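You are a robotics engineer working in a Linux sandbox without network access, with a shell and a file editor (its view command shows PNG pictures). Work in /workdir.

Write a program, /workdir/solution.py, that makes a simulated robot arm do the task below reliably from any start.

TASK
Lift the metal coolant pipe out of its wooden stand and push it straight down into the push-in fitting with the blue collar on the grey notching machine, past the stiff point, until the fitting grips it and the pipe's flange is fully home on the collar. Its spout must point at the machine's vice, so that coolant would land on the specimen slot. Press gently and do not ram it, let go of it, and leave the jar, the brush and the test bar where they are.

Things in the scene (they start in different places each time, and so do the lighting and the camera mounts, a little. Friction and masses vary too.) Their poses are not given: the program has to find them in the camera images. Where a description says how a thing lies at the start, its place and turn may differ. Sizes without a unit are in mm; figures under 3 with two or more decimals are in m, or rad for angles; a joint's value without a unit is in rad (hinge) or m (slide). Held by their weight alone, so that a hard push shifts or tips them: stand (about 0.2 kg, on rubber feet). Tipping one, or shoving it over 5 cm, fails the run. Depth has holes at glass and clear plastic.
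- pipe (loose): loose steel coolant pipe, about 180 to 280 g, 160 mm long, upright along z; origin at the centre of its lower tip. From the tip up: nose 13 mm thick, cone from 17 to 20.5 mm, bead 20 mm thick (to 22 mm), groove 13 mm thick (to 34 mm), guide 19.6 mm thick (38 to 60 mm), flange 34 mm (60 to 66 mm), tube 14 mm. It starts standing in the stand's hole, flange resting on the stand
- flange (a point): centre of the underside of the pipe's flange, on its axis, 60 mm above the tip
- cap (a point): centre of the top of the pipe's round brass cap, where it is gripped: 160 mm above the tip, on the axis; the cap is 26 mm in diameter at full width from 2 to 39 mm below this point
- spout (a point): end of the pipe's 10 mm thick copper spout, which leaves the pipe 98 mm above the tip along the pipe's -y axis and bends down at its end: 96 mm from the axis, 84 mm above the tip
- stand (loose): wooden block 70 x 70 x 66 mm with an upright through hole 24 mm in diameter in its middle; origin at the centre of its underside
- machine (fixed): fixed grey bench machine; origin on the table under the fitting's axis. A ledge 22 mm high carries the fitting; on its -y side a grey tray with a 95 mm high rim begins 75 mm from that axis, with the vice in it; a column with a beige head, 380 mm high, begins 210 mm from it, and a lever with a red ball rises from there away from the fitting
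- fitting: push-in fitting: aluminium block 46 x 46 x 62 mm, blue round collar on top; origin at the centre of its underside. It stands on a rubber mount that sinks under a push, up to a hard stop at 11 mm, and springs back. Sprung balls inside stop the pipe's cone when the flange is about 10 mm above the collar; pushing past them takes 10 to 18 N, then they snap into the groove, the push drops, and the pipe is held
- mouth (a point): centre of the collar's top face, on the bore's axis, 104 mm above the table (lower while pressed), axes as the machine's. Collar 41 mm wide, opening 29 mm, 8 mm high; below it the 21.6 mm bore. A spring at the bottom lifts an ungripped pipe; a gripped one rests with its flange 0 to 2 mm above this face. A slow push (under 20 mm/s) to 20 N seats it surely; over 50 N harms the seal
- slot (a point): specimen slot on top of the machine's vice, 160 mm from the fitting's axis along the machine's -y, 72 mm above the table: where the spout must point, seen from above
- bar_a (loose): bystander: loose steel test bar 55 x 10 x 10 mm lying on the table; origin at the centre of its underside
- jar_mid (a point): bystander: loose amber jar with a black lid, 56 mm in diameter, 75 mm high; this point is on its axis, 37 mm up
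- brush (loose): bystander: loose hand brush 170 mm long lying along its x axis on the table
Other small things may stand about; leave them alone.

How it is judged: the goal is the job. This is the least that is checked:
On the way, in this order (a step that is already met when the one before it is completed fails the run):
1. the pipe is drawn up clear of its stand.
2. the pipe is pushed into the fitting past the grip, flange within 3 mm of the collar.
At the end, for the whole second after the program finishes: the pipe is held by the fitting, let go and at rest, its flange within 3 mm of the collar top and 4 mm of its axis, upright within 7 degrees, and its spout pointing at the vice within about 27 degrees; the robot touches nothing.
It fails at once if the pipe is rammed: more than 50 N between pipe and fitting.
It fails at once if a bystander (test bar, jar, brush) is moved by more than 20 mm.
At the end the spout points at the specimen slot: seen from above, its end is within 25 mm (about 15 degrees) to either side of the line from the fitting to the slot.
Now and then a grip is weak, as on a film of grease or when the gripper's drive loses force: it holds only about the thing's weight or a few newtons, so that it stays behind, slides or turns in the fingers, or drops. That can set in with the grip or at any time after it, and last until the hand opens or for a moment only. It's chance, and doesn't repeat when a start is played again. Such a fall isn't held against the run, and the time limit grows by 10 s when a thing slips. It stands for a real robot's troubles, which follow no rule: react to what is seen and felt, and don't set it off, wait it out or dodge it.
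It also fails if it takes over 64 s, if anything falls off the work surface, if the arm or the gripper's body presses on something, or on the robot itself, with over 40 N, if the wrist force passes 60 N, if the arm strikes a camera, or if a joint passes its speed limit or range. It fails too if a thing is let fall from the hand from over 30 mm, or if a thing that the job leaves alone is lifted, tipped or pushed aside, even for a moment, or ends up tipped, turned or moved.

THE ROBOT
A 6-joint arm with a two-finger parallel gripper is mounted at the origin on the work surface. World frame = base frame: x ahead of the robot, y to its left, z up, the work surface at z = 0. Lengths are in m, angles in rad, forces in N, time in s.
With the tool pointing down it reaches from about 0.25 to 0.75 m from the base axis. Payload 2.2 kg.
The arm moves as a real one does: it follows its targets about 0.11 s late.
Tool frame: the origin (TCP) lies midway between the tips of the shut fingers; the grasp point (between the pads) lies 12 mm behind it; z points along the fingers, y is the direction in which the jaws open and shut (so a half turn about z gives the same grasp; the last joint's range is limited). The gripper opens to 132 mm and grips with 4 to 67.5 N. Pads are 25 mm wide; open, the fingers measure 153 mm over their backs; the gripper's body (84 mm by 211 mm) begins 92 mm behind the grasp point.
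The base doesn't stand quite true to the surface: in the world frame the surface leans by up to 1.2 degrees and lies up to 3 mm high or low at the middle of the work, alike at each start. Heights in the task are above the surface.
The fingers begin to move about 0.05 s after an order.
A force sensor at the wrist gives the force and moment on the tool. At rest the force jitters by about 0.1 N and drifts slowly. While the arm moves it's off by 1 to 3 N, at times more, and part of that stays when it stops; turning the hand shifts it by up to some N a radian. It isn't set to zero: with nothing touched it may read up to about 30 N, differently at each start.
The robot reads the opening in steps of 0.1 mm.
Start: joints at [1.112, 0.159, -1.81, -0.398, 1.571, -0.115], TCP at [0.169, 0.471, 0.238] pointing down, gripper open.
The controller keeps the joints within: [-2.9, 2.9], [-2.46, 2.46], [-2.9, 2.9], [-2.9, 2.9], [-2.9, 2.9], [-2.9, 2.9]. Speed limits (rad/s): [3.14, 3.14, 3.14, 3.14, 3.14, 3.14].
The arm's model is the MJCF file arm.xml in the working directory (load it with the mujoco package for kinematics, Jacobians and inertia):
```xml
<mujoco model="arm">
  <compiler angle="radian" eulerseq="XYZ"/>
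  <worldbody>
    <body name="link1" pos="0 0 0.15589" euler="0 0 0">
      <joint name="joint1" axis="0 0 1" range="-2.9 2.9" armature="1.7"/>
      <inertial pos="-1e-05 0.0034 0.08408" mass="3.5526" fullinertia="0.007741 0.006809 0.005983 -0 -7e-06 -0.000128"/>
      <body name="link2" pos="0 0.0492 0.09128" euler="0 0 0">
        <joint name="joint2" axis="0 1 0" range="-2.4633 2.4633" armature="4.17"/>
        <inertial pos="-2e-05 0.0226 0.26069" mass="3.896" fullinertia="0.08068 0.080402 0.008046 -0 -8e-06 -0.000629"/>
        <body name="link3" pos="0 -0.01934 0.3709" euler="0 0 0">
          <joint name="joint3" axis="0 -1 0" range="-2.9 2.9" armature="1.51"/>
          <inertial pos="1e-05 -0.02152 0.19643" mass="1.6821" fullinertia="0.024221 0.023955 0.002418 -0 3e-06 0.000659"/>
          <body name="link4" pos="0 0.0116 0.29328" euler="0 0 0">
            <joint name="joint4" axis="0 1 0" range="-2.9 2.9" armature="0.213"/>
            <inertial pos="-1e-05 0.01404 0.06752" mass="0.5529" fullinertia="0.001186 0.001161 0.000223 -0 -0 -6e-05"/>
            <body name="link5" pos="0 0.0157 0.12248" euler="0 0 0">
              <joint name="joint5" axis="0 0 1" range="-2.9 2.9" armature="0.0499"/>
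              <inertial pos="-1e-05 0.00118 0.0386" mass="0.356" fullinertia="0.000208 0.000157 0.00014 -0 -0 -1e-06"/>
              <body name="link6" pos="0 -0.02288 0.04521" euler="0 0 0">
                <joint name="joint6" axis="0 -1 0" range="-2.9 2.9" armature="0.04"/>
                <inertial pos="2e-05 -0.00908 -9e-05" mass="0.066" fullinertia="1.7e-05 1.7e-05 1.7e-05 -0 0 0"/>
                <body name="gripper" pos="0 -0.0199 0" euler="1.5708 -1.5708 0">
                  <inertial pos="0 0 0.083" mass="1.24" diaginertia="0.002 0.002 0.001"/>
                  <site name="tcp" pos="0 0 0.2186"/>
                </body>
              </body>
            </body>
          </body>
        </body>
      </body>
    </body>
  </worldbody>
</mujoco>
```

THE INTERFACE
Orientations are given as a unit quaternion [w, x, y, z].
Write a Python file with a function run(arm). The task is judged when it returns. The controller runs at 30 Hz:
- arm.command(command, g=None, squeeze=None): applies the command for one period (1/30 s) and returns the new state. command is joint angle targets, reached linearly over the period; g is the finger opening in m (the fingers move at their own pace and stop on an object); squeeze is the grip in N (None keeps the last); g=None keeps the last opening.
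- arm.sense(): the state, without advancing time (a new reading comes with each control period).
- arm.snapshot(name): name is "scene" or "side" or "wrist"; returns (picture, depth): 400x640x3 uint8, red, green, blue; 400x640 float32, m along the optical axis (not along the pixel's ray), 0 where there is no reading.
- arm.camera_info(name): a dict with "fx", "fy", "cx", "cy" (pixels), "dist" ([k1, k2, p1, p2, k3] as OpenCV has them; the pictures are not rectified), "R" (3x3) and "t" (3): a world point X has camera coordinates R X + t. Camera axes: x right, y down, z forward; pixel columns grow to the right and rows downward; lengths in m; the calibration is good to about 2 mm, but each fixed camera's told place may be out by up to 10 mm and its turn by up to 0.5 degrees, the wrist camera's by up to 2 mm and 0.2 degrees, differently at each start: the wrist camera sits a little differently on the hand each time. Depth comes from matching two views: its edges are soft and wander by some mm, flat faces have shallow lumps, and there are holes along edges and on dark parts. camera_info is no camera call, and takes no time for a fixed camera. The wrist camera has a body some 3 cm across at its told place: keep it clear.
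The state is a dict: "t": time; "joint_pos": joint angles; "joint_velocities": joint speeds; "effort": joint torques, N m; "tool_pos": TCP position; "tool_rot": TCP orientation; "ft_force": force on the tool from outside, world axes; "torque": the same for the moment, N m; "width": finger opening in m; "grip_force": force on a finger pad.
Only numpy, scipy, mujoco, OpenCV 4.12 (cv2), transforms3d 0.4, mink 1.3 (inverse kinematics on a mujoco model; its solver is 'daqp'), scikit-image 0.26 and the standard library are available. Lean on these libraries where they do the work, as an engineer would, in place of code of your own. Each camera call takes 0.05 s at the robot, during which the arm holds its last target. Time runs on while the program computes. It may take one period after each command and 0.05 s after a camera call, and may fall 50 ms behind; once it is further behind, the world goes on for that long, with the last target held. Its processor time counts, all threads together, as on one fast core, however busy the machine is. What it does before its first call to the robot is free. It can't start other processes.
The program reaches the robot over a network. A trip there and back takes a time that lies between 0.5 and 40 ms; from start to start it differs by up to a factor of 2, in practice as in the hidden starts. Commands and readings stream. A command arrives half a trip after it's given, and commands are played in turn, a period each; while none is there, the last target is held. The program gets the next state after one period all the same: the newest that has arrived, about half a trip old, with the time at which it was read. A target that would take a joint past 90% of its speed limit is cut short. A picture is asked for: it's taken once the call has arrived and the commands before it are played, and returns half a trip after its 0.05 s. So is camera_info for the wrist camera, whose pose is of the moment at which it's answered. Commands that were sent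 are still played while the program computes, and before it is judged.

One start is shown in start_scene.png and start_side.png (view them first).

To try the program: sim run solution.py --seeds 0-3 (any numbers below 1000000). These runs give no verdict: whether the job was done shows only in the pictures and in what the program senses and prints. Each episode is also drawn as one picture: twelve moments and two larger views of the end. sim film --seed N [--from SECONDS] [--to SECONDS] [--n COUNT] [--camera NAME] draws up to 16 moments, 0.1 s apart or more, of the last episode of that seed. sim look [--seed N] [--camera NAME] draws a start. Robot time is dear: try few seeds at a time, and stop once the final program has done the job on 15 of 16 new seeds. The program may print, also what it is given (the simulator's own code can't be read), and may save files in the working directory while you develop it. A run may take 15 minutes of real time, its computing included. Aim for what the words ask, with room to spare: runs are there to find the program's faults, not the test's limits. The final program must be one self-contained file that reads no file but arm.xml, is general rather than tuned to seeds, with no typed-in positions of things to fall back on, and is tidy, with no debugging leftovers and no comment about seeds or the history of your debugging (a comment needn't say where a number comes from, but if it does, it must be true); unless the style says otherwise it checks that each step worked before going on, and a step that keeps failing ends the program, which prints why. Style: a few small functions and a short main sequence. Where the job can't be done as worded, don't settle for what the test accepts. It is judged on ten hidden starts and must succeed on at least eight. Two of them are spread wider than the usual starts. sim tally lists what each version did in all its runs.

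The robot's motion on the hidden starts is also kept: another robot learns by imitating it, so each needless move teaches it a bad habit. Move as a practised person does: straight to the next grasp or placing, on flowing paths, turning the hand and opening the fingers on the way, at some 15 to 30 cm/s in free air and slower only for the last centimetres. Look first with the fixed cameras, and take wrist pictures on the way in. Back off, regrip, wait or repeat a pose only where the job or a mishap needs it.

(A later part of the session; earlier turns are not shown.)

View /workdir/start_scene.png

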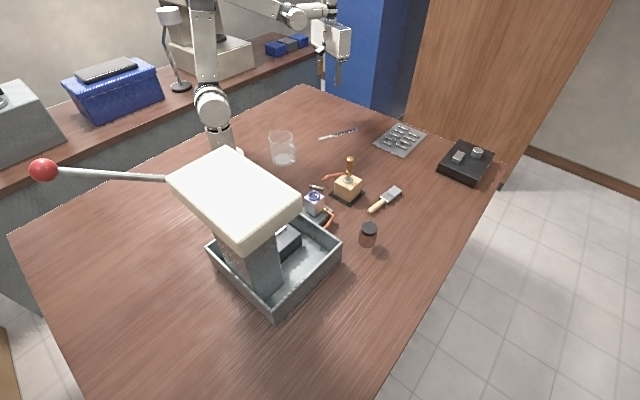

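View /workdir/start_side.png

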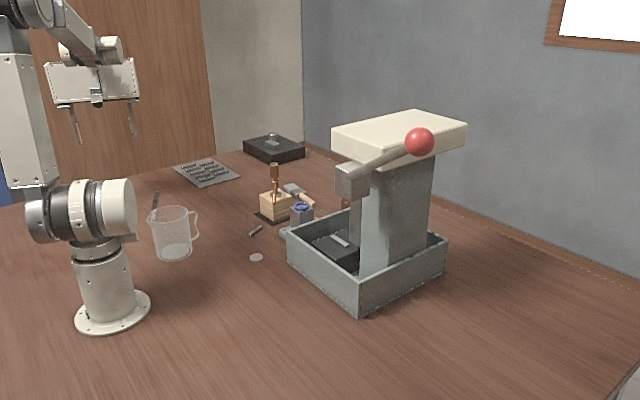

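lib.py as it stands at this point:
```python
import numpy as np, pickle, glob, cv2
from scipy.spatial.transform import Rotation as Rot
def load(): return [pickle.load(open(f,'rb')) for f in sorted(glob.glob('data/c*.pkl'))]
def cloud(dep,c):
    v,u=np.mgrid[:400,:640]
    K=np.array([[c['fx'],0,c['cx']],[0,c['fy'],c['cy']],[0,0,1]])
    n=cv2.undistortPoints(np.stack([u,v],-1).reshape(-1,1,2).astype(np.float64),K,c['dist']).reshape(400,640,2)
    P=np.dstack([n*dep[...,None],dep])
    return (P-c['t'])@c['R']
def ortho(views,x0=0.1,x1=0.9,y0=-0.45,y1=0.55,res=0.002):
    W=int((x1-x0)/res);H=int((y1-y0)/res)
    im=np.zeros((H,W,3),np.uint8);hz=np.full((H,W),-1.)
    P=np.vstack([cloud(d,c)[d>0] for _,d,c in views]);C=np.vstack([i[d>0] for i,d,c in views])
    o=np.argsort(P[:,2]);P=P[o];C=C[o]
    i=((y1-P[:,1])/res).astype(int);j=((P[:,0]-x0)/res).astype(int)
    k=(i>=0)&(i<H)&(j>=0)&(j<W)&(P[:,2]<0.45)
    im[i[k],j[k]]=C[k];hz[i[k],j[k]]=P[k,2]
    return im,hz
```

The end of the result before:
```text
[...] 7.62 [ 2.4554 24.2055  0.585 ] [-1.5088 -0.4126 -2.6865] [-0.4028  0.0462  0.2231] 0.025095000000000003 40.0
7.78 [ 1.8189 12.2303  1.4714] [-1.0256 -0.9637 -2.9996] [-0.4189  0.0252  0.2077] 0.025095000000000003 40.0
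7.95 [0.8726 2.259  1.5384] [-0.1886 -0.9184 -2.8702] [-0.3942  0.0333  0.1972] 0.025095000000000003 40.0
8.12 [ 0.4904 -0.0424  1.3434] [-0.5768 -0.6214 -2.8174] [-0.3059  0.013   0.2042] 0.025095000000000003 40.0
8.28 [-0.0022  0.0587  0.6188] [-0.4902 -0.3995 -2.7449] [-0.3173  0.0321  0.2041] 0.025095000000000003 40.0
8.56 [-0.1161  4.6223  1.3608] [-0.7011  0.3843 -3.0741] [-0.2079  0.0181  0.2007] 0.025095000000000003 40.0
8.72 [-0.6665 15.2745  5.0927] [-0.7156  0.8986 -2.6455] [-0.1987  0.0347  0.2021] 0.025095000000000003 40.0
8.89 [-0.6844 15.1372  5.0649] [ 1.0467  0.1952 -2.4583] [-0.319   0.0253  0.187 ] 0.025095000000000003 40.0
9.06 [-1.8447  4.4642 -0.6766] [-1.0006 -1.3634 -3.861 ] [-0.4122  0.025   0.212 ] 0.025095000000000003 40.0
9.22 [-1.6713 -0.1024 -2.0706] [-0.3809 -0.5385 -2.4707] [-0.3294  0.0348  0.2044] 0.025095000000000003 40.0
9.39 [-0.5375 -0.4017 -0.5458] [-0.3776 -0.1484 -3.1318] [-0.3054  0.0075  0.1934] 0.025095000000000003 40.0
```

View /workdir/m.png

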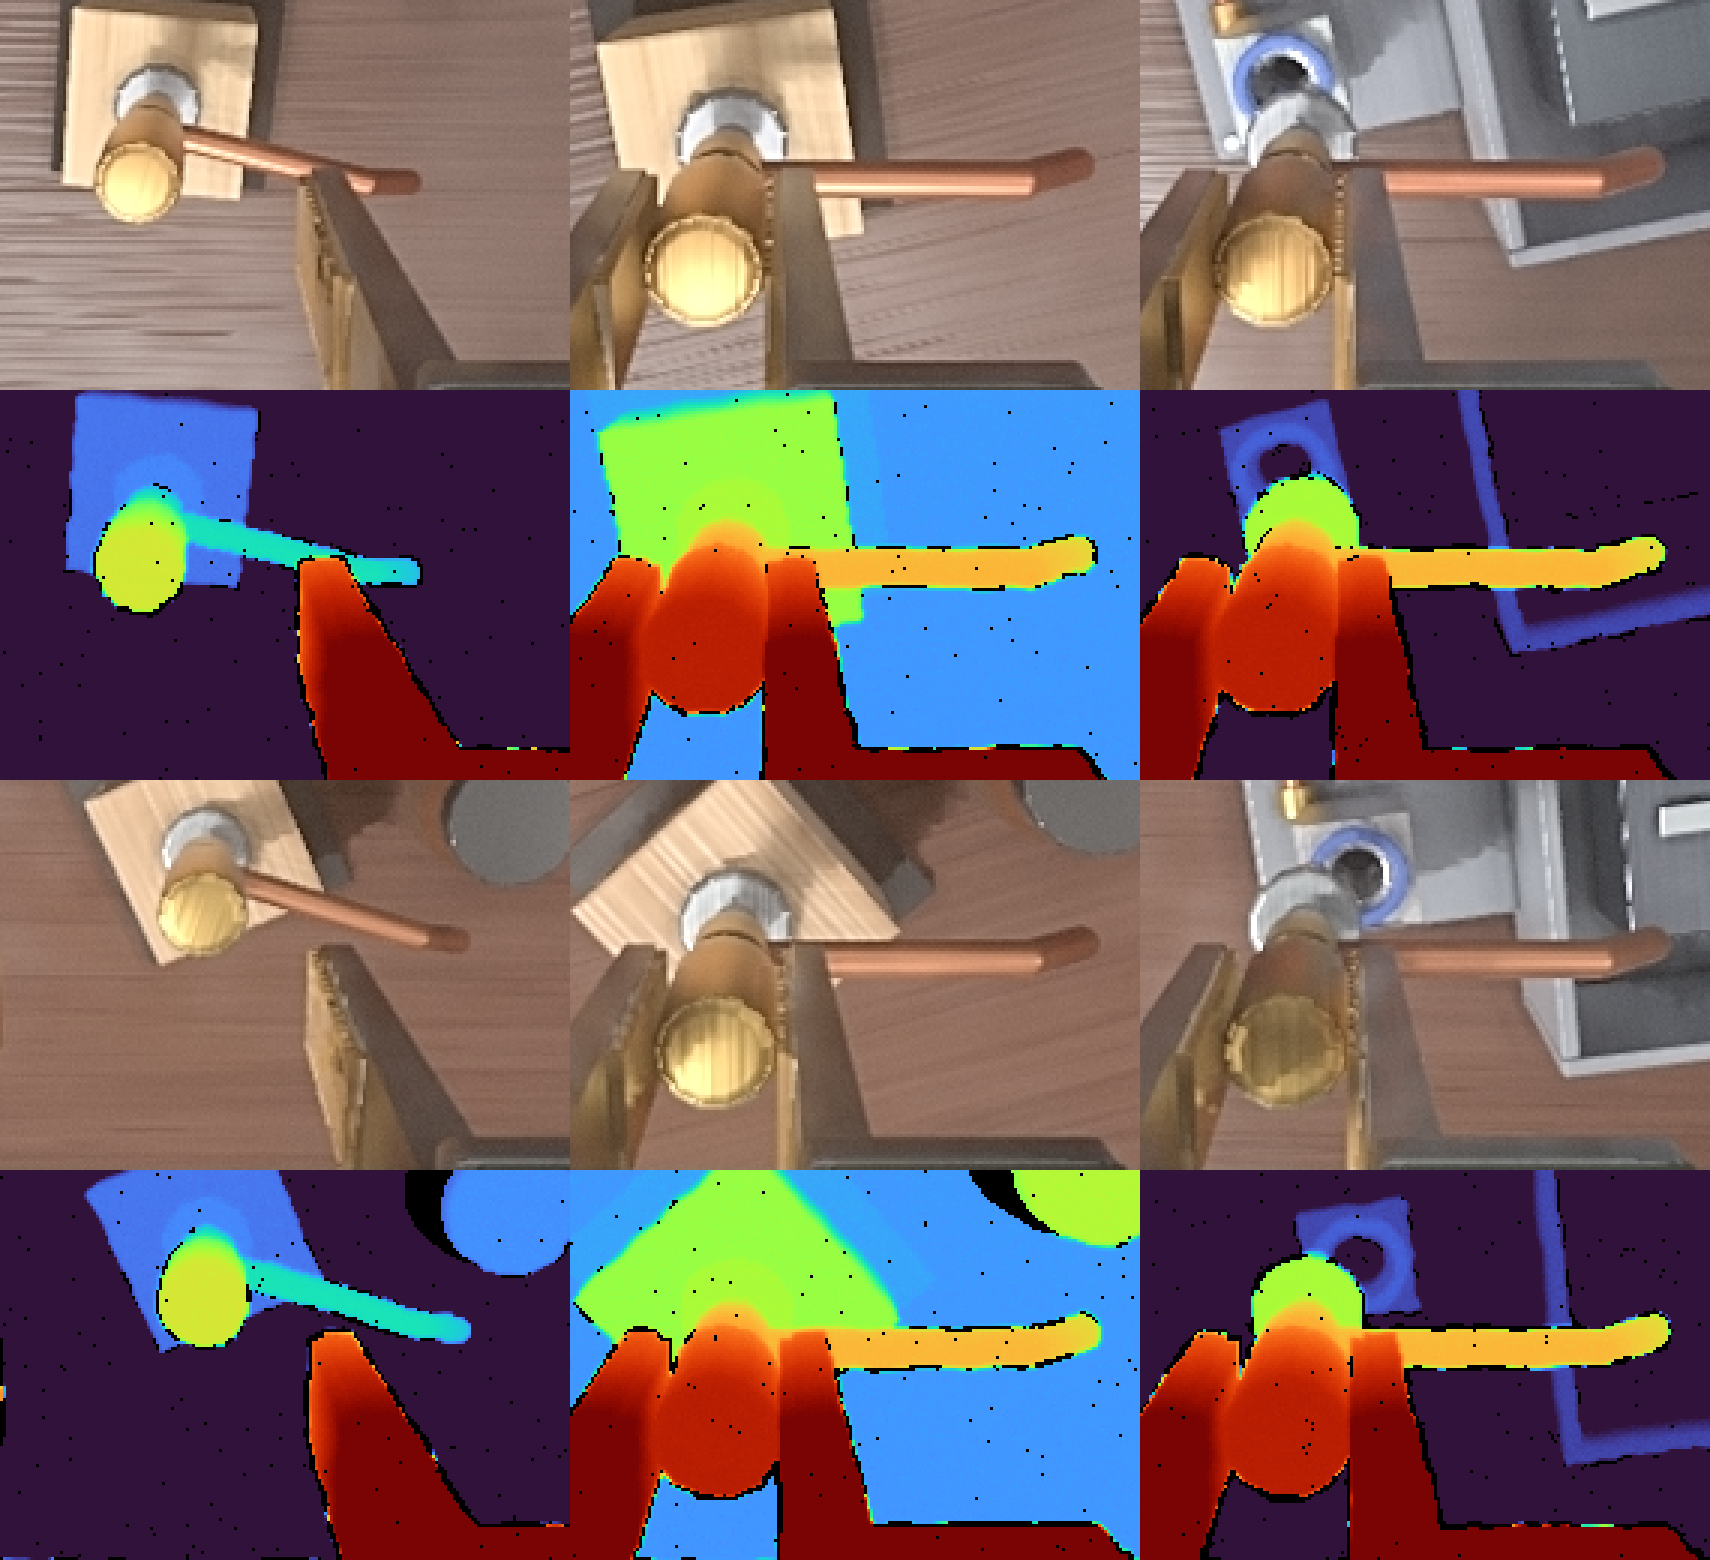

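```bash
cd /workdir; cat > t3.py <<'E'
from lib import *
np.set_printoptions(precision=4,suppress=True,linewidth=200)
import zlib
for f in sorted(glob.glob('data/e*.pkl')):
  L,p=pickle.load(open(f,'rb'))
  t=np.array([s['t'] for s in L]);q=np.array([s['joint_pos'] for s in L]);c=np.array([s['q'] for s in L]);v=np.array([s['joint_velocities'] for s in L])
  vc=np.gradient(c,axis=0)*30;ac=np.gradient(vc,axis=0)*30
  for j in range(6):
    A=np.c_[v[:,j],np.gradient(v[:,j])*30,np.tanh(v[:,j]/0.01)];w,*_=np.linalg.lstsq(A,(c-q)[:,j],rcond=None);print(j,w,((c-q)[:,j]-A@w).std().round(5))
  print()
i=np.argmax(t>4.9)
for s in L[i:i+25]: print(round(s['t'],2),(s['tool_pos']-L[i]['tool_pos'])*1e3,(Rot.from_quat(s['tool_rot'],scalar_first=True)*Rot.from_quat(L[i]['tool_rot'],scalar_first=True).inv()).as_rotvec()*140,s['ft_force']-L[0]['ft_force'],s['torque']-L[0]['torque'])
E
python t3.py
```

```bash
cd /workdir; cat > t4.py <<'E'
from lib import *
import time
from scipy.optimize import least_squares
np.set_printoptions(precision=2,suppress=True,linewidth=200)
# profile of pipe points in a nominal pipe frame
img=np.zeros((900,1800,3),np.uint8)
for k,f in enumerate(sorted(glob.glob('data/e*.pkl'))):
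  L,p=pickle.load(open(f,'rb'))
  for n,im,dep,c,s0,s1,s2 in p:
    if n!='near':continue
    R=Rot.from_quat(s2['tool_rot'],scalar_first=True).as_matrix()
    Q=(cloud(dep,c)-s2['tool_pos'])@R
    m=(dep>0)&(abs(Q[...,0])<0.03)&(Q[...,2]>-0.05)&(Q[...,2]<0.135)&(Q[...,1]>-0.03)&(Q[...,1]<0.11)
    for q,col in zip(Q[m],im[m]):
      cv2.circle(img,(int(k*600+100+q[1]*4000),int(200+q[2]*4000)),1,col[::-1].tolist(),-1)
      if abs(q[1])<0.006: cv2.circle(img,(int(k*600+400+q[0]*4000),int(450+q[2]*4000)),1,col[::-1].tolist(),-1)
cv2.imwrite('m.png',img)
E
python t4.py
```

View /workdir/m.png

```text
0 [0.1444 0.0099 0.0009] 0.00138
1 [0.1445 0.0103 0.0025] 0.003
2 [0.1484 0.0093 0.004 ] 0.00411
3 [0.1457 0.0074 0.0026] 0.00419
4 [-0.001   0.0001  0.0001] 4e-05
5 [0.1427 0.0078 0.0011] 0.00156

0 [0.1379 0.0088 0.0021] 0.00291
1 [0.1379 0.0098 0.0019] 0.00333
2 [0.1443 0.0089 0.0024] 0.00376
3 [0.1361 0.0066 0.0005] 0.00257
4 [ 0.0059  0.0003 -0.    ] 0.00025
5 [0.1358 0.0066 0.0002] 0.00119

0 [ 0.1315  0.0078 -0.0001] 0.00112
1 [0.1427 0.0082 0.0006] 0.00282
2 [0.137  0.0074 0.0026] 0.00339
3 [0.1266 0.0058 0.0027] 0.00345
4 [ 0.0035  0.0003 -0.0001] 9e-05
5 [0.1273 0.0056 0.0005] 0.00091

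4.91 [0. 0. 0.] [0. 0. 0.] [-0.3401  1.3093 -0.3938] [-0.0102  0.035   0.2072]
4.94 [0.0009 0.0005 0.0043] [-0.0015 -0.0011  0.0006] [-0.2979  1.2634 -0.2227] [-0.0101  0.0304  0.2094]
4.97 [0.0012 0.0005 0.004 ] [-0.0007 -0.0011  0.    ] [-0.4145  1.0956 -0.5032] [-0.011   0.0317  0.2054]
5.01 [ 0.0016 -0.0012  0.0013] [-0.0007 -0.0007 -0.0005] [-0.4185  1.1437 -0.2314] [-0.0233  0.0402  0.2046]
5.04 [ 0.001  -0.0023  0.0039] [-0.0001 -0.0007 -0.0013] [-0.33    1.0581 -0.3507] [-0.0057  0.0264  0.2092]
5.08 [-0.0009  0.0019  0.0005] [-0.0006  0.0001  0.0001] [-0.3345  1.0234 -0.1397] [-0.0143  0.0167  0.2078]
5.11 [-0.0001 -0.0001  0.0029] [-0.0003 -0.0001  0.0006] [-0.2552  1.1337 -0.1209] [0.0006 0.0295 0.2032]
5.14 [-0.0798 -0.0043 -0.0161] [-0.0024  0.0461 -0.0006] [0.351  1.5769 0.9697] [ 0.0709 -0.1189  0.2099]
5.17 [-0.4972 -0.0089 -0.0651] [-0.0218  0.2743  0.0048] [1.5494 2.3436 4.6185] [ 0.3064 -0.5568  0.192 ]
5.21 [-1.2247 -0.2219  0.2325] [-0.122   0.6891 -0.0002] [ 1.7244  1.1473 -1.4376] [-0.114  -0.4339  0.2131]
5.24 [-2.7419 -0.5312  0.6571] [-0.2536  1.5114 -0.0141] [ 1.463  -0.6616 -5.401 ] [-0.36   -0.3676  0.208 ]
5.28 [-3.9511 -0.6356  2.1949] [-0.3376  2.1482 -0.0039] [-0.6079 -0.3618 -5.4833] [-0.2732 -0.0397  0.2131]
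5.31 [-4.3608 -0.7588  5.2413] [-0.3812  2.396  -0.0129] [ 0.0734 -1.0269 -6.9189] [-0.3914 -0.0712  0.2192]
5.34 [-4.0838 -0.6621  9.7038] [-0.3589  2.2853 -0.0038] [ 0.0733 -0.5647 -4.4215] [-0.3158  0.0591  0.2033]
5.38 [-3.5503 -0.6288 14.9118] [-0.3315  2.0498 -0.0106] [-0.3425 -0.598  -3.7333] [-0.3965  0.0437  0.2185]
5.41 [-3.0847 -0.522  20.4929] [-0.2931  1.8346 -0.0054] [ 0.6799 -0.3189 -2.5749] [-0.328   0.0378  0.2106]
5.44 [-2.7699 -0.5098 26.2469] [-0.2781  1.6973 -0.0101] [-0.0676 -0.2945 -3.7781] [-0.3859  0.0416  0.2158]
5.47 [-2.6045 -0.457  32.1436] [-0.2637  1.6304 -0.0065] [-1.0207 -0.3825 -3.1962] [-0.3401  0.0561  0.212 ]
5.51 [-2.5091 -0.4618 38.1921] [-0.2635  1.6039 -0.0084] [-1.2308 -0.0568 -2.5197] [-0.3787  0.0511  0.2079]
5.54 [-2.4345 -0.4394 44.4127] [-0.259   1.5876 -0.0065] [ 0.1066 -0.2041 -2.3607] [-0.3559  0.0623  0.2031]
5.58 [-2.3406 -0.4326 50.7869] [-0.2574  1.564  -0.0076] [-0.1179 -0.5003 -2.8553] [-0.3696  0.0765  0.2056]
5.61 [-2.2247 -0.4123 57.2578] [-0.2514  1.5283 -0.0072] [-0.1009 -0.622  -3.4325] [-0.3575  0.0687  0.2137]
5.64 [-2.0882 -0.3972 63.7521] [-0.2434  1.4808 -0.0094] [-0.5631 -0.6117 -3.0751] [-0.364   0.0607  0.2075]
5.67 [-1.9389 -0.3721 70.1949] [-0.2356  1.4215 -0.0079] [-0.7237 -1.4044 -2.865 ] [-0.362   0.0671  0.205 ]
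5.71 [-1.7937 -0.3482 76.4846] [-0.2263  1.3601 -0.0073] [-0.1952 -2.404  -2.4946] [-0.3634  0.0733  0.2094]
```

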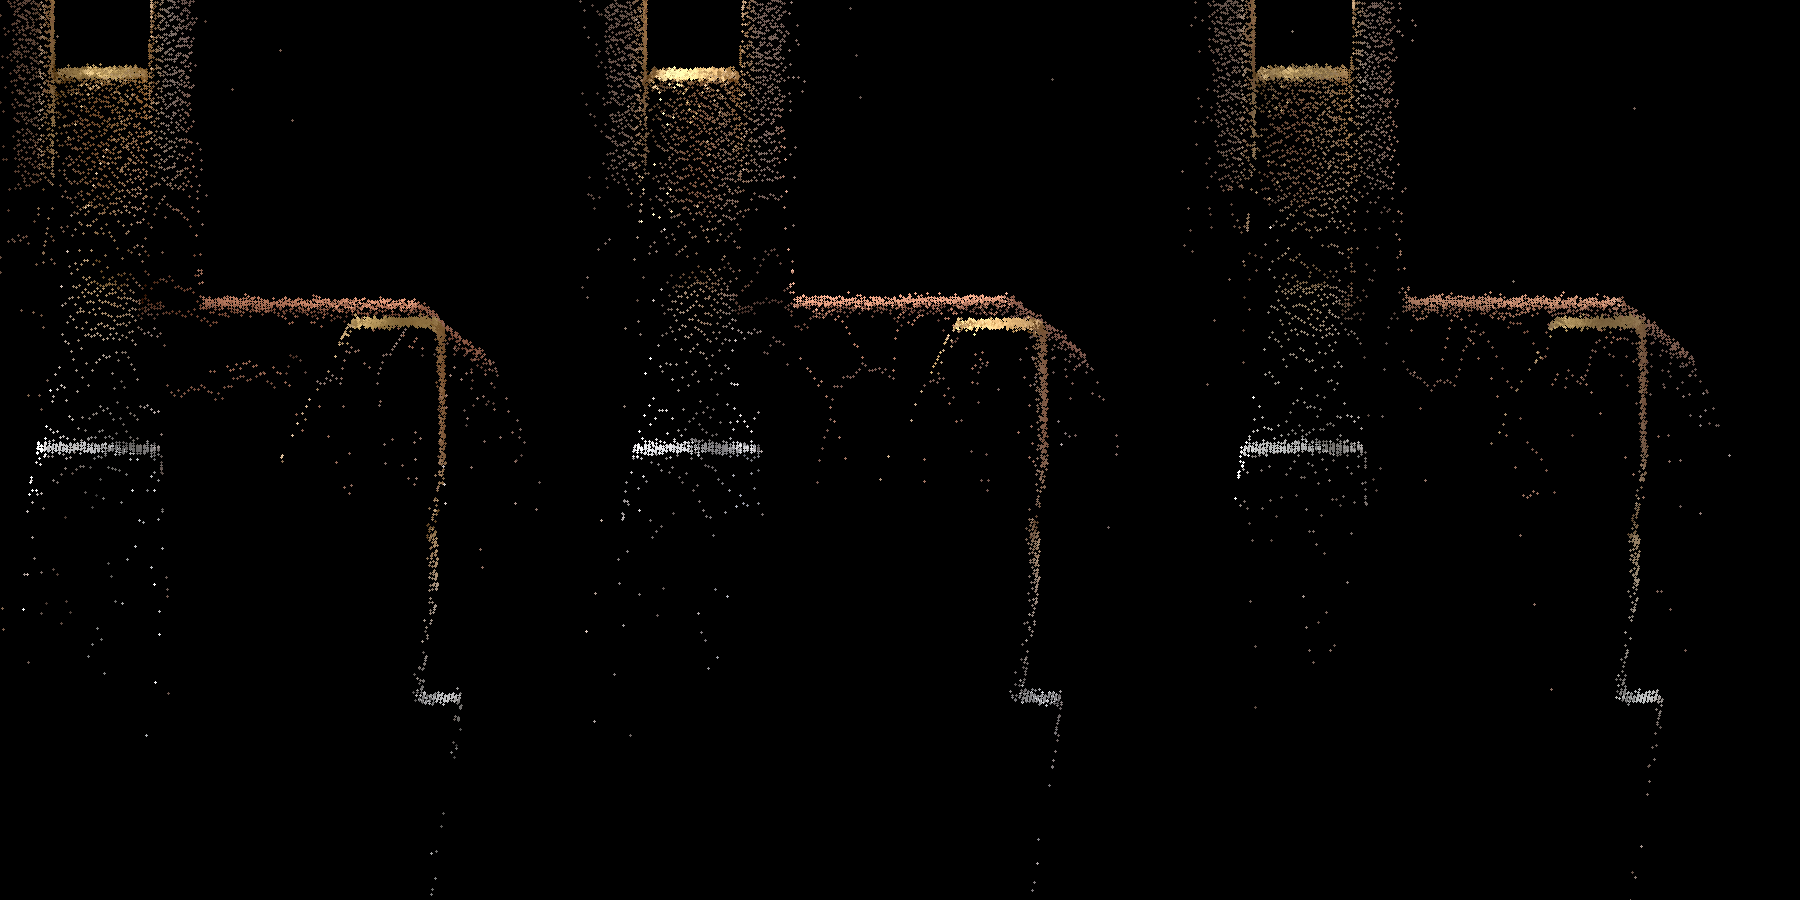

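```bash
cd /workdir; python -c "import matplotlib; print(matplotlib.__version__)"; cat > t5.py <<'E'
from lib import *
import mujoco
np.set_printoptions(precision=2,suppress=True,linewidth=220)
m=mujoco.MjModel.from_xml_path('arm.xml');d=mujoco.MjData(m)
f=sorted(glob.glob('data/e*.pkl'))[2]
L,p=pickle.load(open(f,'rb'))
t=np.array([s['t'] for s in L]);q=np.array([s['joint_pos'] for s in L]);c=np.array([s['q'] for s in L]);v=np.array([s['joint_velocities'] for s in L]);e=np.array([s['effort'] for s in L])
g=[]
for x in q: d.qpos[:]=x;mujoco.mj_forward(m,d);g.append(d.qfrc_bias.copy())
g=np.array(g)
J=[0,1,2,3,5]
i0=np.argmax(t>2.5)
for i in range(i0,i0+125): print(round(t[i],2),(c[i]-c[i0])[J]*1e3,(c[i]-q[i])[J]*1e3,(v[i])[J]*1e3,(e[i]-g[i])[J])
E
python t5.py
```

```text
2.6 [0. 0. 0. 0. 0.] [-0.32  0.41  0.49  0.26  0.15] [-0.36  2.65  1.88  0.83  0.23] [-5.15 11.25  5.32  1.6   0.66]
2.63 [-0.04  0.18 -0.34 -0.52  0.66] [-0.36  0.52  0.06 -0.3   0.8 ] [ 0.2   2.86  1.64 -0.13  0.33] [-5.1  11.3   5.27  1.57  0.73]
2.67 [-0.16  0.64 -1.21 -1.85  2.34] [-0.47  0.9  -0.87 -1.64  2.41] [1.04 2.91 1.83 0.03 4.04] [-5.23 11.44  5.14  1.48  0.75]
2.7 [-0.36  1.47 -2.78 -4.25  5.38] [-0.69  1.66 -2.44 -4.05  5.16] [ 0.13  3.03 -1.06 -1.52 13.89] [-5.35 11.77  4.81  1.33  0.7 ]
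2.73 [-0.68  2.75 -5.15 -7.91 10.03] [-0.99  2.78 -4.83 -7.7   9.03] [-0.88  6.17 -1.39 -0.2  34.22] [-5.58 12.2   3.83  0.93  0.7 ]
2.77 [ -1.11   4.54  -8.4  -12.94  16.43] [ -1.42   4.23  -8.08 -12.73  13.87] [-1.93 13.81 -0.88  1.76 62.17] [-6.01 12.73  1.97  0.08  0.69]
2.8 [ -1.66   6.86 -12.52 -19.38  24.65] [ -1.98   5.96 -12.21 -19.17  19.47] [ 0.4  22.89 -1.18 -1.21 98.1 ] [-6.57 13.26 -0.86 -1.31  0.81]
2.83 [ -2.34   9.75 -17.48 -27.22  34.69] [ -2.53   7.86 -17.12 -26.31  25.56] [-11.54  37.96  -0.4  -63.06 139.59] [-6.17 13.7  -4.89 -2.23  0.79]
2.87 [ -3.13  13.2  -23.19 -36.38  46.45] [ -2.84   9.92 -22.53 -31.66  31.89] [ -16.39   45.81  -29.14 -167.92  186.61] [-5.65 14.06 -8.12 -2.04  0.76]
2.9 [ -4.02  17.2  -29.54 -46.74  59.81] [ -3.12  12.13 -26.89 -35.3   38.18] [ -20.38   60.57  -91.93 -224.61  237.57] [-5.59 15.41 -9.22 -1.63  0.75]
2.93 [ -5.02  21.74 -36.39 -58.13  74.58] [ -3.39  14.37 -29.75 -38.68  44.22] [ -21.74   77.27 -149.77 -252.96  285.69] [-5.57 16.1  -9.05 -1.53  0.83]
2.97 [ -6.08  26.75 -43.6  -70.36  90.52] [ -3.66  16.45 -31.29 -42.21  49.81] [ -24.97   98.61 -187.33 -267.17  332.37] [-5.54 16.05 -7.77 -1.56  0.85]
3.0 [ -7.21  32.2  -51.01 -83.21 107.38] [ -3.91  18.32 -32.17 -45.89  54.81] [ -26.25  115.06 -203.57 -286.39  378.99] [-5.63 15.6  -6.83 -1.91  0.92]
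3.03 [ -8.38  38.   -58.47 -96.46 124.86] [ -4.13  19.97 -32.76 -49.14  59.  ] [ -28.24  130.8  -210.04 -317.31  418.17] [-5.6  15.27 -6.47 -1.95  0.82]
3.07 [  -9.57   44.05  -65.81 -109.87  142.65] [ -4.3   21.38 -33.06 -51.51  62.24] [ -30.72  145.69 -214.66 -344.57  451.93] [-5.59 15.11 -6.43 -1.94  0.89]
3.1 [ -10.76   50.26  -72.92 -123.18  160.45] [ -4.42  22.53 -33.01 -52.92  64.43] [ -32.74  156.87 -216.95 -368.07  481.36] [-5.59 15.08 -6.42 -1.89  0.87]
3.13 [ -11.93   56.51  -79.67 -136.18  177.93] [ -4.45  23.33 -32.52 -53.41  65.53] [ -34.04  167.63 -216.96 -382.2   501.06] [-5.57 14.92 -6.31 -1.85  0.87]
3.17 [ -13.05   62.67  -85.96 -148.64  194.79] [ -4.41  23.75 -31.56 -53.03  65.48] [ -33.1   176.41 -217.06 -388.31  511.45] [-5.53 14.61 -6.1  -1.83  0.93]
3.2 [ -14.12   68.62  -91.72 -160.34  210.74] [ -4.29  23.71 -30.15 -51.83  64.3 ] [ -36.06  182.7  -213.34 -386.74  513.86] [-5.45 14.28 -5.91 -1.78  0.86]
3.23 [ -15.1    74.24  -96.88 -171.12  225.52] [ -4.1   23.2  -28.37 -49.83  62.01] [ -35.    185.56 -203.32 -376.91  507.58] [-5.39 13.67 -5.63 -1.85  0.9 ]
3.27 [ -15.99   79.41 -101.41 -180.82  238.88] [ -3.83  22.19 -26.27 -47.11  58.67] [ -33.67  185.27 -194.27 -366.62  492.39] [-5.35 13.11 -5.3  -1.79  0.8 ]
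3.3 [ -16.77   84.03 -105.3  -189.32  250.66] [ -3.5   20.73 -23.96 -43.73  54.38] [ -33.26  180.57 -178.81 -346.73  467.65] [-5.28 12.55 -5.15 -1.8   0.78]
3.33 [ -17.44   88.02 -108.53 -196.54  260.7 ] [ -3.1   18.84 -21.51 -39.8   49.28] [ -30.99  171.4  -161.75 -322.67  435.9 ] [-5.21 11.83 -4.86 -1.83  0.78]
3.37 [ -17.98   91.32 -111.12 -202.43  268.93] [ -2.67  16.59 -18.99 -35.44  43.52] [ -29.29  159.89 -144.06 -292.91  399.57] [-5.21 11.21 -4.71 -1.77  0.77]
3.4 [ -18.41   93.91 -113.1  -207.01  275.34] [ -2.2   14.08 -16.49 -30.78  37.3 ] [ -25.36  145.33 -126.43 -260.46  355.55] [-5.12 10.51 -4.58 -1.77  0.71]
3.43 [ -18.72   95.8  -114.52 -210.32  279.99] [ -1.73  11.41 -14.06 -26.    30.84] [ -21.54  128.16 -106.42 -224.79  308.08] [-5.09  9.97 -4.47 -1.59  0.79]
3.47 [ -18.92   97.05 -115.44 -212.49  283.03] [ -1.26   8.7  -11.74 -21.21  24.38] [ -18.69  108.4   -89.73 -193.03  260.4 ] [-4.96  9.35 -4.74 -1.7   0.71]
3.5 [ -19.03   97.73 -115.95 -213.68  284.71] [ -0.82   6.14  -9.45 -16.37  18.23] [ -14.14   86.27  -78.23 -165.72  208.84] [-4.9   9.04 -4.64 -1.63  0.74]
3.53 [ -19.08   98.01 -116.15 -214.15  285.38] [ -0.45   3.89  -7.27 -11.93  12.74] [ -11.74   64.63  -63.62 -129.2   160.23] [-4.97  8.85 -4.57 -1.62  0.72]
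3.57 [ -19.08   98.05 -116.18 -214.23  285.48] [-0.17  2.11 -5.4  -8.26  8.27] [ -7.66  44.56 -48.25 -94.4  114.48] [-4.96  8.87 -4.51 -1.58  0.69]
3.6 [ -19.08   98.05 -116.18 -214.23  285.48] [ 0.01  0.92 -3.98 -5.62  5.08] [ -3.48  26.84 -35.98 -66.43  77.36] [-5.02  9.1  -4.46 -1.6   0.71]
3.63 [ -19.08   98.05 -116.18 -214.23  285.48] [ 0.1   0.28 -3.02 -3.83  3.01] [ -1.99  12.62 -23.85 -40.8   48.71] [-5.03  9.59 -4.65 -1.58  0.69]
3.67 [ -19.08   98.05 -116.18 -214.23  285.48] [ 0.11  0.02 -2.42 -2.66  1.71] [ -0.07   2.65 -14.97 -30.09  29.35] [-5.09 10.27 -4.87 -1.6   0.71]
3.7 [ -19.08   98.05 -116.18 -214.23  285.48] [ 0.11  0.   -2.05 -1.86  0.94] [  0.48  -0.82  -7.96 -20.93  16.73] [-5.1  10.57 -5.1  -1.54  0.69]
3.73 [ -19.08   98.05 -116.18 -214.23  285.48] [ 0.12  0.01 -1.82 -1.27  0.49] [  0.65   0.57  -6.08 -13.17  10.6 ] [-4.98 10.39 -5.31 -1.46  0.71]
3.77 [ -19.08   98.05 -116.18 -214.23  285.48] [ 0.12  0.01 -1.63 -0.92  0.22] [ 0.23  0.74 -6.52 -7.25  6.25] [-4.94 10.26 -5.33 -1.52  0.71]
3.8 [ -19.08   98.05 -116.18 -214.23  285.48] [ 0.11  0.01 -1.44 -0.71  0.07] [-0.71 -0.33 -5.92 -4.47  3.32] [-5.03 10.21 -5.35 -1.52  0.71]
3.83 [ -19.08   98.05 -116.18 -214.23  285.48] [ 0.12  0.   -1.24 -0.58 -0.02] [ 0.09 -0.22 -5.47 -4.74  1.2 ] [-4.92 10.22 -5.3  -1.56  0.7 ]
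3.87 [ -19.08   98.05 -116.18 -214.23  285.48] [ 0.12  0.01 -1.04 -0.49 -0.05] [-0.14 -0.07 -3.94 -3.    0.36] [-4.89 10.15 -5.27 -1.52  0.69]
4.0 [ -19.08   98.05 -116.18 -214.23  285.48] [ 0.11  0.02 -0.49 -0.25 -0.08] [-1.18  1.08 -2.38 -1.1   0.35] [-4.88 10.08 -5.25 -1.57  0.72]
4.03 [ -19.08   98.05 -116.18 -214.23  285.48] [ 0.11  0.01 -0.42 -0.2  -0.07] [ 0.07  0.56 -2.8  -0.78 -0.49] [-4.79 10.11 -5.36 -1.53  0.57]
4.07 [ -19.08   98.05 -116.18 -214.23  285.48] [ 0.12  0.   -0.35 -0.18 -0.08] [ 0.17  1.21 -0.   -2.03 -1.31] [-4.76 10.18 -5.33 -1.53  0.6 ]
4.1 [ -19.08   98.05 -116.18 -214.23  285.48] [ 0.11  0.01 -0.29 -0.15 -0.07] [-0.34  0.24 -0.98  0.04 -0.75] [-4.77 10.14 -5.29 -1.6   0.7 ]
4.13 [ -19.08   98.05 -116.18 -214.23  285.48] [ 0.11  0.01 -0.25 -0.12 -0.08] [-0.93 -0.51 -1.32 -1.66 -0.23] [-4.78 10.13 -5.29 -1.47  0.7 ]
4.17 [ -19.08   98.05 -116.18 -214.23  285.48] [ 0.11  0.01 -0.21 -0.11 -0.08] [ 1.19 -0.39 -0.76 -0.41  1.77] [-4.76 10.16 -5.27 -1.49  0.64]
4.2 [ -19.08   98.05 -116.18 -214.23  285.48] [ 0.11  0.01 -0.18 -0.09 -0.08] [-0.42 -0.53 -1.72 -0.25  0.22] [-4.72 10.13 -5.3  -1.53  0.62]
4.23 [ -19.08   98.05 -116.18 -214.23  285.48] [ 0.12  0.02 -0.15 -0.07 -0.08] [-1.06  1.18 -2.24 -5.61 -1.16] [-4.64 10.06 -5.29 -1.47  0.64]
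4.27 [ -19.08   98.05 -116.18 -214.23  285.48] [ 0.02 -0.   -0.16  0.23 -0.08] [-3.36  5.35 -1.38 -8.14  0.09] [-4.71 10.09 -5.39 -1.34  0.65]
4.3 [ -19.08   98.05 -116.18 -214.23  285.48] [ 0.07  0.02 -0.16  0.28 -0.08] [ 1.49  2.72  0.31 -1.22 -0.48] [-4.67 10.08 -5.46 -1.38  0.67]
4.33 [ -19.08   98.05 -116.18 -214.23  285.48] [ 0.05  0.01 -0.16  0.26 -0.07] [-0.91 -0.08  0.47  0.13  0.86] [-4.67 10.11 -5.36 -1.37  0.66]
4.37 [ -19.08   98.05 -116.18 -214.23  285.48] [ 0.06  0.01 -0.15  0.27 -0.07] [ 1.56 -0.57 -0.12 -1.39 -0.89] [-4.6  10.18 -5.45 -1.37  0.71]
4.4 [ -19.08   98.05 -116.18 -214.23  285.48] [ 0.05  0.01 -0.15  0.27 -0.07] [-1.33 -1.52 -0.8  -2.37 -0.53] [-4.66 10.12 -5.43 -1.36  0.68]
4.43 [ -19.08   98.05 -116.18 -214.23  285.48] [ 0.05  0.01 -0.16  0.28 -0.08] [ 0.28 -1.24  0.89 -1.03 -0.25] [-4.65 10.16 -5.44 -1.37  0.65]
4.47 [ -19.08   98.05 -116.18 -214.23  285.48] [ 0.06  0.01 -0.15  0.28 -0.08] [-0.23  0.44 -0.2   0.08 -0.63] [-4.63 10.16 -5.51 -1.42  0.66]
4.5 [ -19.08   98.05 -116.18 -214.23  285.48] [ 0.05  0.   -0.15  0.28 -0.08] [ 0.87 -0.06  0.75  1.35 -0.08] [-4.64 10.1  -5.53 -1.44  0.65]
4.53 [ -19.08   98.05 -116.18 -214.23  285.48] [ 0.06  0.   -0.15  0.28 -0.07] [-0.89 -0.39 -0.47 -1.42  0.49] [-4.59 10.09 -5.59 -1.46  0.6 ]
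4.57 [ -19.08   98.05 -116.18 -214.23  285.48] [ 0.06  0.   -0.15  0.28 -0.08] [ 0.42  0.79  0.66 -0.09 -0.02] [-4.63 10.13 -5.65 -1.39  0.6 ]
4.6 [ -19.08   98.05 -116.18 -214.23  285.48] [ 0.06  0.   -0.15  0.27 -0.08] [-0.72  0.77 -0.52 -0.98  0.68] [-4.62 10.12 -5.63 -1.33  0.65]
4.63 [ -19.08   98.05 -116.18 -214.23  285.48] [ 0.05  0.   -0.15  0.28 -0.08] [ 1.19  1.33 -0.65 -0.16  1.24] [-4.61 10.15 -5.58 -1.39  0.61]
4.67 [ -19.08   98.05 -116.18 -214.23  285.48] [ 0.06  0.01 -0.16  0.27 -0.08] [ 0.2  -1.03  0.75  0.2  -1.22] [-4.57 10.09 -5.71 -1.42  0.64]
4.7 [ -19.08   98.05 -116.18 -214.23  285.48] [ 0.05  0.   -0.15  0.27 -0.08] [ 0.26  0.64  0.45 -0.59 -0.46] [-4.63 10.13 -5.63 -1.39  0.7 ]
4.73 [ -19.08   98.05 -116.18 -214.23  285.48] [ 0.05  0.   -0.15  0.28 -0.08] [-0.1  -0.23  0.47  0.19  1.24] [-4.52 10.1  -5.65 -1.41  0.65]
4.77 [ -19.08   98.05 -116.18 -214.23  285.48] [ 0.05  0.   -0.15  0.27 -0.08] [ 0.02  0.25  0.29  1.29 -0.07] [-4.57 10.13 -5.68 -1.44  0.57]
4.91 [ -19.08   98.01 -116.14 -214.16  285.48] [ 0.06 -0.03 -0.12  0.35 -0.07] [ 0.28 -0.11  0.52  0.61  0.24] [-4.56 10.12 -5.84 -1.38  0.62]
4.94 [ -19.08   97.78 -115.91 -213.69  285.48] [ 0.05 -0.26  0.11  0.81 -0.08] [ 0.15 -0.9   1.16 -0.49  1.07] [-4.5  10.13 -5.83 -1.38  0.56]
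4.97 [ -19.08   97.19 -115.32 -212.5   285.48] [ 0.05 -0.85  0.71  2.   -0.08] [ 0.33 -1.02  0.06 -0.57 -0.05] [-4.48  9.86 -5.76 -1.34  0.58]
5.01 [ -19.08   96.1  -114.22 -210.32  285.48] [ 0.06 -1.95  1.81  4.19 -0.08] [-0.71 -0.1   0.   -0.19 -0.77] [-4.44  9.06 -5.44 -1.2   0.6 ]
5.04 [ -19.08   94.43 -112.5  -206.93  285.48] [ 0.06 -3.61  3.52  7.57 -0.08] [ 0.2  -0.37 -0.1   0.35 -0.41] [-4.51  7.31 -4.7  -0.75  0.57]
5.08 [ -19.08   92.1  -110.08 -202.18  285.48] [ 0.05 -5.95  5.95 12.32 -0.08] [ 1.05  1.21  0.51 -0.06  0.4 ] [-4.43  4.15 -3.42  0.08  0.57]
5.11 [ -19.08   89.09 -106.87 -195.96  285.48] [ 0.06 -8.95  9.15 18.54 -0.07] [ 0.11 -0.33  0.62 -0.25 -0.1 ] [-4.5  -0.7  -1.32  1.32  0.52]
5.14 [ -19.08   85.4  -102.81 -188.2   285.48] [  0.06 -12.61  13.13  25.85  -0.08] [-0.48 -4.01  5.66 43.58 -0.15] [-4.43 -7.35  1.64  2.44  0.58]
5.18 [ -19.08   81.05  -97.86 -178.9   285.48] [  0.01 -16.7   17.71  32.88  -0.08] [  1.76 -14.25  20.45  97.61   0.63] [ -4.48 -13.14   4.45   3.38   0.58]
5.21 [ -19.08   76.09  -91.97 -168.06  285.48] [  0.06 -20.67  22.32  38.42  -0.07] [ -3.36 -43.7   49.94 237.86   0.12] [ -4.5  -16.21   5.95   2.99   0.52]
5.24 [ -19.08   70.61  -85.14 -155.74  285.48] [  0.16 -24.28  27.17  40.94  -0.07] [  7.34 -74.98  73.1  323.74  -1.05] [ -4.45 -20.59   9.11   1.5    0.55]
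5.28 [ -19.08   64.68  -77.34 -142.02  285.48] [  0.08 -27.16  31.77  43.84  -0.08] [  -5.47 -109.85  118.06  326.95   -0.27] [ -4.48 -22.21  10.64   1.1    0.56]
5.31 [ -19.08   58.42  -68.6  -127.02  285.48] [  0.15 -29.14  35.58  47.82  -0.07] [   4.7  -147.72  177.73  332.13   -0.4 ] [ -4.41 -22.13  10.89   1.12   0.47]
5.34 [ -19.08   51.94  -58.93 -110.87  285.48] [  0.09 -30.23  38.59  52.73  -0.07] [  -2.12 -174.8   218.16  345.02   -0.41] [ -4.39 -19.48   9.45   1.37   0.51]
5.38 [-19.08  45.35 -48.4  -93.75 285.48] [  0.13 -30.81  41.36  57.77  -0.07] [   1.74 -185.16  245.44  382.4    -1.56] [ -4.39 -17.76   8.65   1.68   0.52]
5.41 [-19.08  38.77 -37.07 -75.84 285.48] [  0.09 -31.03  44.14  62.33  -0.08] [  -0.89 -194.56  266.83  421.42   -0.29] [ -4.39 -16.81   8.29   1.79   0.51]
5.44 [-19.08  32.3  -25.04 -57.34 285.48] [  0.13 -30.97  46.98  66.09  -0.07] [  -0.21 -197.97  285.55  461.54    0.39] [ -4.4  -16.41   8.43   1.75   0.52]
5.48 [-19.08  26.05 -12.43 -38.47 285.48] [  0.1  -30.62  49.75  69.01  -0.08] [   0.76 -198.39  305.7   493.58    0.68] [ -4.4  -16.04   8.56   1.78   0.53]
5.51 [-19.08  20.1    0.63 -19.47 285.48] [  0.12 -29.98  52.28  71.08  -0.07] [  -0.66 -197.08  326.12  520.75   -0.87] [ -4.42 -15.83   8.77   1.7    0.53]
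5.54 [-19.08  14.52  13.97  -0.55 285.48] [  0.11 -29.03  54.37  72.35  -0.07] [   1.29 -194.59  348.97  538.54    0.09] [ -4.4  -15.51   8.68   1.7    0.55]
5.58 [-19.08   9.38  27.41  18.03 285.48] [  0.11 -27.78  55.89  72.78  -0.07] [   0.1  -189.62  366.2   551.38   -0.42] [ -4.38 -15.11   8.69   1.75   0.48]
5.61 [-19.08   4.71  40.75  36.05 285.48] [  0.11 -26.26  56.74  72.37  -0.07] [  -0.4  -182.52  383.33  554.72    1.29] [ -4.39 -14.57   8.47   1.7    0.51]
5.64 [-19.08   0.53  53.8   53.27 285.48] [  0.12 -24.53  56.85  71.1   -0.08] [  -0.27 -171.2   393.08  553.49    0.27] [ -4.4  -14.01   8.22   1.72   0.51]
5.68 [-19.08  -3.15  66.34  69.49 285.48] [  0.11 -22.63  56.19  68.96  -0.08] [   1.31 -160.52  398.63  546.52   -0.36] [ -4.4  -13.51   7.78   1.68   0.53]
5.71 [-19.08  -6.34  78.17  84.51 285.48] [  0.11 -20.65  54.75  65.98  -0.07] [  -0.2  -148.61  396.15  532.04   -1.17] [ -4.34 -13.03   7.49   1.64   0.54]
5.74 [-19.08  -9.05  89.1   98.15 285.48] [  0.11 -18.65  52.53  62.21  -0.07] [  -0.53 -134.1   390.71  512.04   -0.32] [ -4.39 -12.57   7.17   1.58   0.54]
5.78 [-19.08 -11.31  98.96 110.28 285.48] [  0.11 -16.67  49.58  57.73  -0.08] [  -0.06 -119.73  376.88  486.4    -1.03] [ -4.39 -12.18   6.75   1.5    0.54]
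5.81 [-19.08 -13.16 107.62 120.78 285.48] [  0.11 -14.77  45.96  52.61  -0.08] [   0.09 -104.67  358.39  451.66    1.4 ] [ -4.36 -11.87   6.35   1.57   0.49]
5.84 [-19.08 -14.64 114.97 129.6  285.48] [  0.1  -12.98  41.75  46.99  -0.07] [ -0.17 -90.9  334.1  412.86   0.12] [ -4.34 -11.62   5.97   1.49   0.52]
5.88 [-19.08 -15.78 120.95 136.73 285.48] [  0.11 -11.33  37.09  41.01  -0.08] [  1.15 -76.76 303.02 372.09   0.88] [ -4.42 -11.48   5.71   1.47   0.55]
5.91 [-19.08 -16.62 125.59 142.2  285.48] [ 0.11 -9.83 32.13 34.83 -0.08] [  0.04 -63.07 270.04 327.06   0.35] [ -4.35 -11.49   5.33   1.44   0.48]
5.94 [-19.08 -17.2  128.92 146.12 285.48] [ 0.11 -8.5  27.04 28.63 -0.08] [ -0.14 -51.13 235.46 281.62   0.43] [ -4.44 -11.79   5.4    1.4    0.49]
5.98 [-19.08 -17.57 131.08 148.66 285.48] [ 0.11 -7.27 21.93 22.44 -0.08] [  1.07 -44.53 202.01 239.86  -1.87] [ -4.43 -12.32   5.46   1.19   0.49]
6.01 [-19.08 -17.77 132.26 150.04 285.48] [ 0.11 -6.06 16.93 16.63 -0.08] [  0.27 -39.4  168.24 189.98   0.36] [ -4.43 -12.28   5.27   1.2    0.48]
6.04 [-19.08 -17.85 132.72 150.58 285.48] [ 0.11 -4.91 12.37 11.59 -0.08] [ -1.04 -34.06 134.72 143.45   1.15] [ -4.31 -12.16   5.02   1.18   0.54]
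6.08 [-19.08 -17.86 132.79 150.66 285.48] [ 0.11 -3.89  8.57  7.62 -0.08] [ -0.15 -28.48  97.42  99.68   0.98] [ -4.3  -12.03   4.97   1.15   0.46]
6.11 [-19.08 -17.86 132.79 150.66 285.48] [ 0.11 -3.05  5.84  4.84 -0.07] [ -0.83 -22.86  67.74  66.97  -0.46] [ -4.27 -11.99   5.02   1.22   0.48]
6.14 [-19.08 -17.86 132.79 150.66 285.48] [ 0.11 -2.42  4.07  3.02 -0.08] [ -0.24 -16.73  39.03  42.45  -0.63] [ -4.27 -12.14   5.35   1.17   0.55]
6.18 [-19.08 -17.86 132.79 150.66 285.48] [ 0.11 -1.98  3.05  1.87 -0.07] [  1.32 -10.61  21.65  27.19   0.37] [ -4.32 -12.45   5.76   1.25   0.47]
6.21 [-19.08 -17.86 132.79 150.66 285.48] [ 0.11 -1.68  2.51  1.12 -0.08] [ 0.43 -6.66 12.28 18.09  0.12] [ -4.26 -12.74   6.18   1.23   0.51]
6.24 [-19.08 -17.86 132.79 150.66 285.48] [ 0.11 -1.46  2.21  0.64 -0.07] [ 0.02 -5.83  7.05  9.92  0.38] [ -4.21 -13.04   6.45   1.13   0.51]
6.28 [-19.08 -17.86 132.79 150.66 285.48] [ 0.11 -1.3   2.02  0.34 -0.08] [ 0.11 -4.09  4.93  6.74 -0.54] [ -4.21 -13.26   6.62   1.15   0.5 ]
6.31 [-19.08 -17.86 132.79 150.66 285.48] [ 0.11 -1.17  1.83  0.16 -0.07] [-0.3  -4.09  6.48  4.75 -1.12] [ -4.2  -13.35   6.59   1.15   0.5 ]
6.34 [-19.08 -17.86 132.79 150.66 285.48] [ 0.11 -1.03  1.62  0.08 -0.08] [-0.46 -3.6   7.9   3.73 -1.47] [ -4.14 -13.35   6.62   1.12   0.46]
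6.38 [-19.08 -17.86 132.79 150.66 285.48] [ 0.11 -0.9   1.4   0.05 -0.08] [-0.83 -3.96  6.91 -0.14  0.35] [ -4.1  -13.4    6.57   1.21   0.49]
6.52 [-19.12 -17.88 132.76 150.65 285.41] [ 0.08 -0.41  0.6   0.02 -0.14] [-1.44 -3.34  3.28 -0.14  0.69] [ -4.13 -13.25   6.47   1.19   0.49]
6.55 [-19.35 -18.03 132.54 150.57 284.96] [-0.16 -0.48  0.26 -0.04 -0.6 ] [ 0.23 -2.31  4.3   1.4  -0.45] [ -4.11 -13.23   6.54   1.16   0.38]
6.58 [-19.96 -18.42 131.95 150.38 283.79] [-0.76 -0.79 -0.39 -0.24 -1.77] [ 1.06 -1.64  1.39  1.18 -0.65] [ -4.24 -13.3    6.5    1.12   0.44]
6.62 [-21.08 -19.14 130.88 150.01 281.61] [-1.89 -1.43 -1.48 -0.6  -3.94] [ 0.72 -3.51 -0.44 -1.33 -0.14] [ -4.76 -13.54   6.32   1.15   0.33]
6.65 [-22.86 -20.26 129.19 149.45 278.19] [-3.66 -2.42 -3.16 -1.18 -7.36] [ 0.7  -5.44 -0.41 -0.28  1.1 ] [ -5.85 -13.99   5.65   1.09   0.08]
6.68 [-25.37 -21.84 126.82 148.66 273.33] [ -6.12  -3.72  -5.52  -1.97 -12.22] [ -8.19 -10.23   0.15   0.63   0.19] [ -6.47 -14.59   4.43   0.92  -0.57]
6.72 [-28.72 -23.92 123.72 147.63 266.88] [ -8.88  -5.29  -8.62  -3.   -17.33] [-26.59 -19.9   -0.64  -0.41 -87.13] [ -6.94 -15.07   2.41   0.77  -0.75]
6.75 [-32.95 -26.51 119.86 146.36 258.73] [-11.91  -7.06 -12.48  -4.27 -22.12] [ -46.14  -30.13    0.09   -0.42 -113.7 ] [ -7.28 -15.62  -0.47   0.45  -0.77]
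6.78 [-38.12 -29.61 115.25 144.86 248.8 ] [-15.16  -8.94 -17.08  -5.79 -27.62] [ -68.48  -42.61   -1.19   -0.24 -153.26] [ -7.54 -16.13  -4.51  -0.    -0.82]
6.82 [-44.24 -33.2  109.93 143.13 237.04] [-18.58 -10.77 -21.98  -7.44 -33.55] [ -93.88  -63.29  -37.29   -0.73 -197.79] [ -7.87 -16.02  -7.14  -0.59  -0.78]
6.85 [-51.32 -37.26 103.96 141.23 223.46] [-22.1  -12.48 -25.74  -9.36 -39.82] [-121.06  -78.39  -94.38    0.36 -243.95] [ -8.21 -15.35  -7.76  -1.26  -0.84]
6.88 [-59.36 -41.73  97.43 139.16 208.07] [-25.66 -14.08 -28.18 -11.41 -46.26] [-149.24  -92.59 -149.47   -3.24 -293.25] [ -8.5  -15.34  -7.23  -2.03  -0.8 ]
6.92 [-68.34 -46.56  90.43 136.99 190.92] [-29.2  -15.68 -29.54 -12.81 -52.85] [-175.87 -102.27 -182.41  -37.98 -338.53] [ -8.71 -15.87  -5.73  -2.12  -0.84]
6.95 [-78.23 -51.67  83.07 134.75 172.08] [-32.75 -17.22 -30.6  -13.59 -59.56] [-202.99 -113.59 -194.62  -48.87 -390.81] [ -8.66 -16.44  -5.11  -2.17  -0.83]
6.98 [-88.96 -57.    75.49 132.48 151.65] [-36.26 -18.58 -31.65 -14.08 -66.09] [-229.88 -124.8  -197.96  -56.63 -442.54] [ -8.9  -16.78  -5.06  -2.15  -0.95]
7.02 [-100.5   -62.45   67.79  130.24  129.76] [-39.66 -19.67 -32.64 -14.31 -72.35] [-258.58 -137.32 -203.82  -63.13 -493.8 ] [ -8.94 -16.73  -5.17  -2.12  -0.87]
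7.05 [-112.76  -67.95   60.12  128.08  106.55] [-42.9  -20.42 -33.4  -14.31 -78.25] [-283.18 -147.6  -211.56  -66.4  -544.7 ] [ -9.09 -16.41  -5.29  -2.07  -0.99]
Traceback (most recent call last):
  File "<string>", line 1, in <module>
    import matplotlib; print(matplotlib.__version__)
    ^^^^^^^^^^^^^^^^^
ModuleNotFoundError: No module named 'matplotlib'
```

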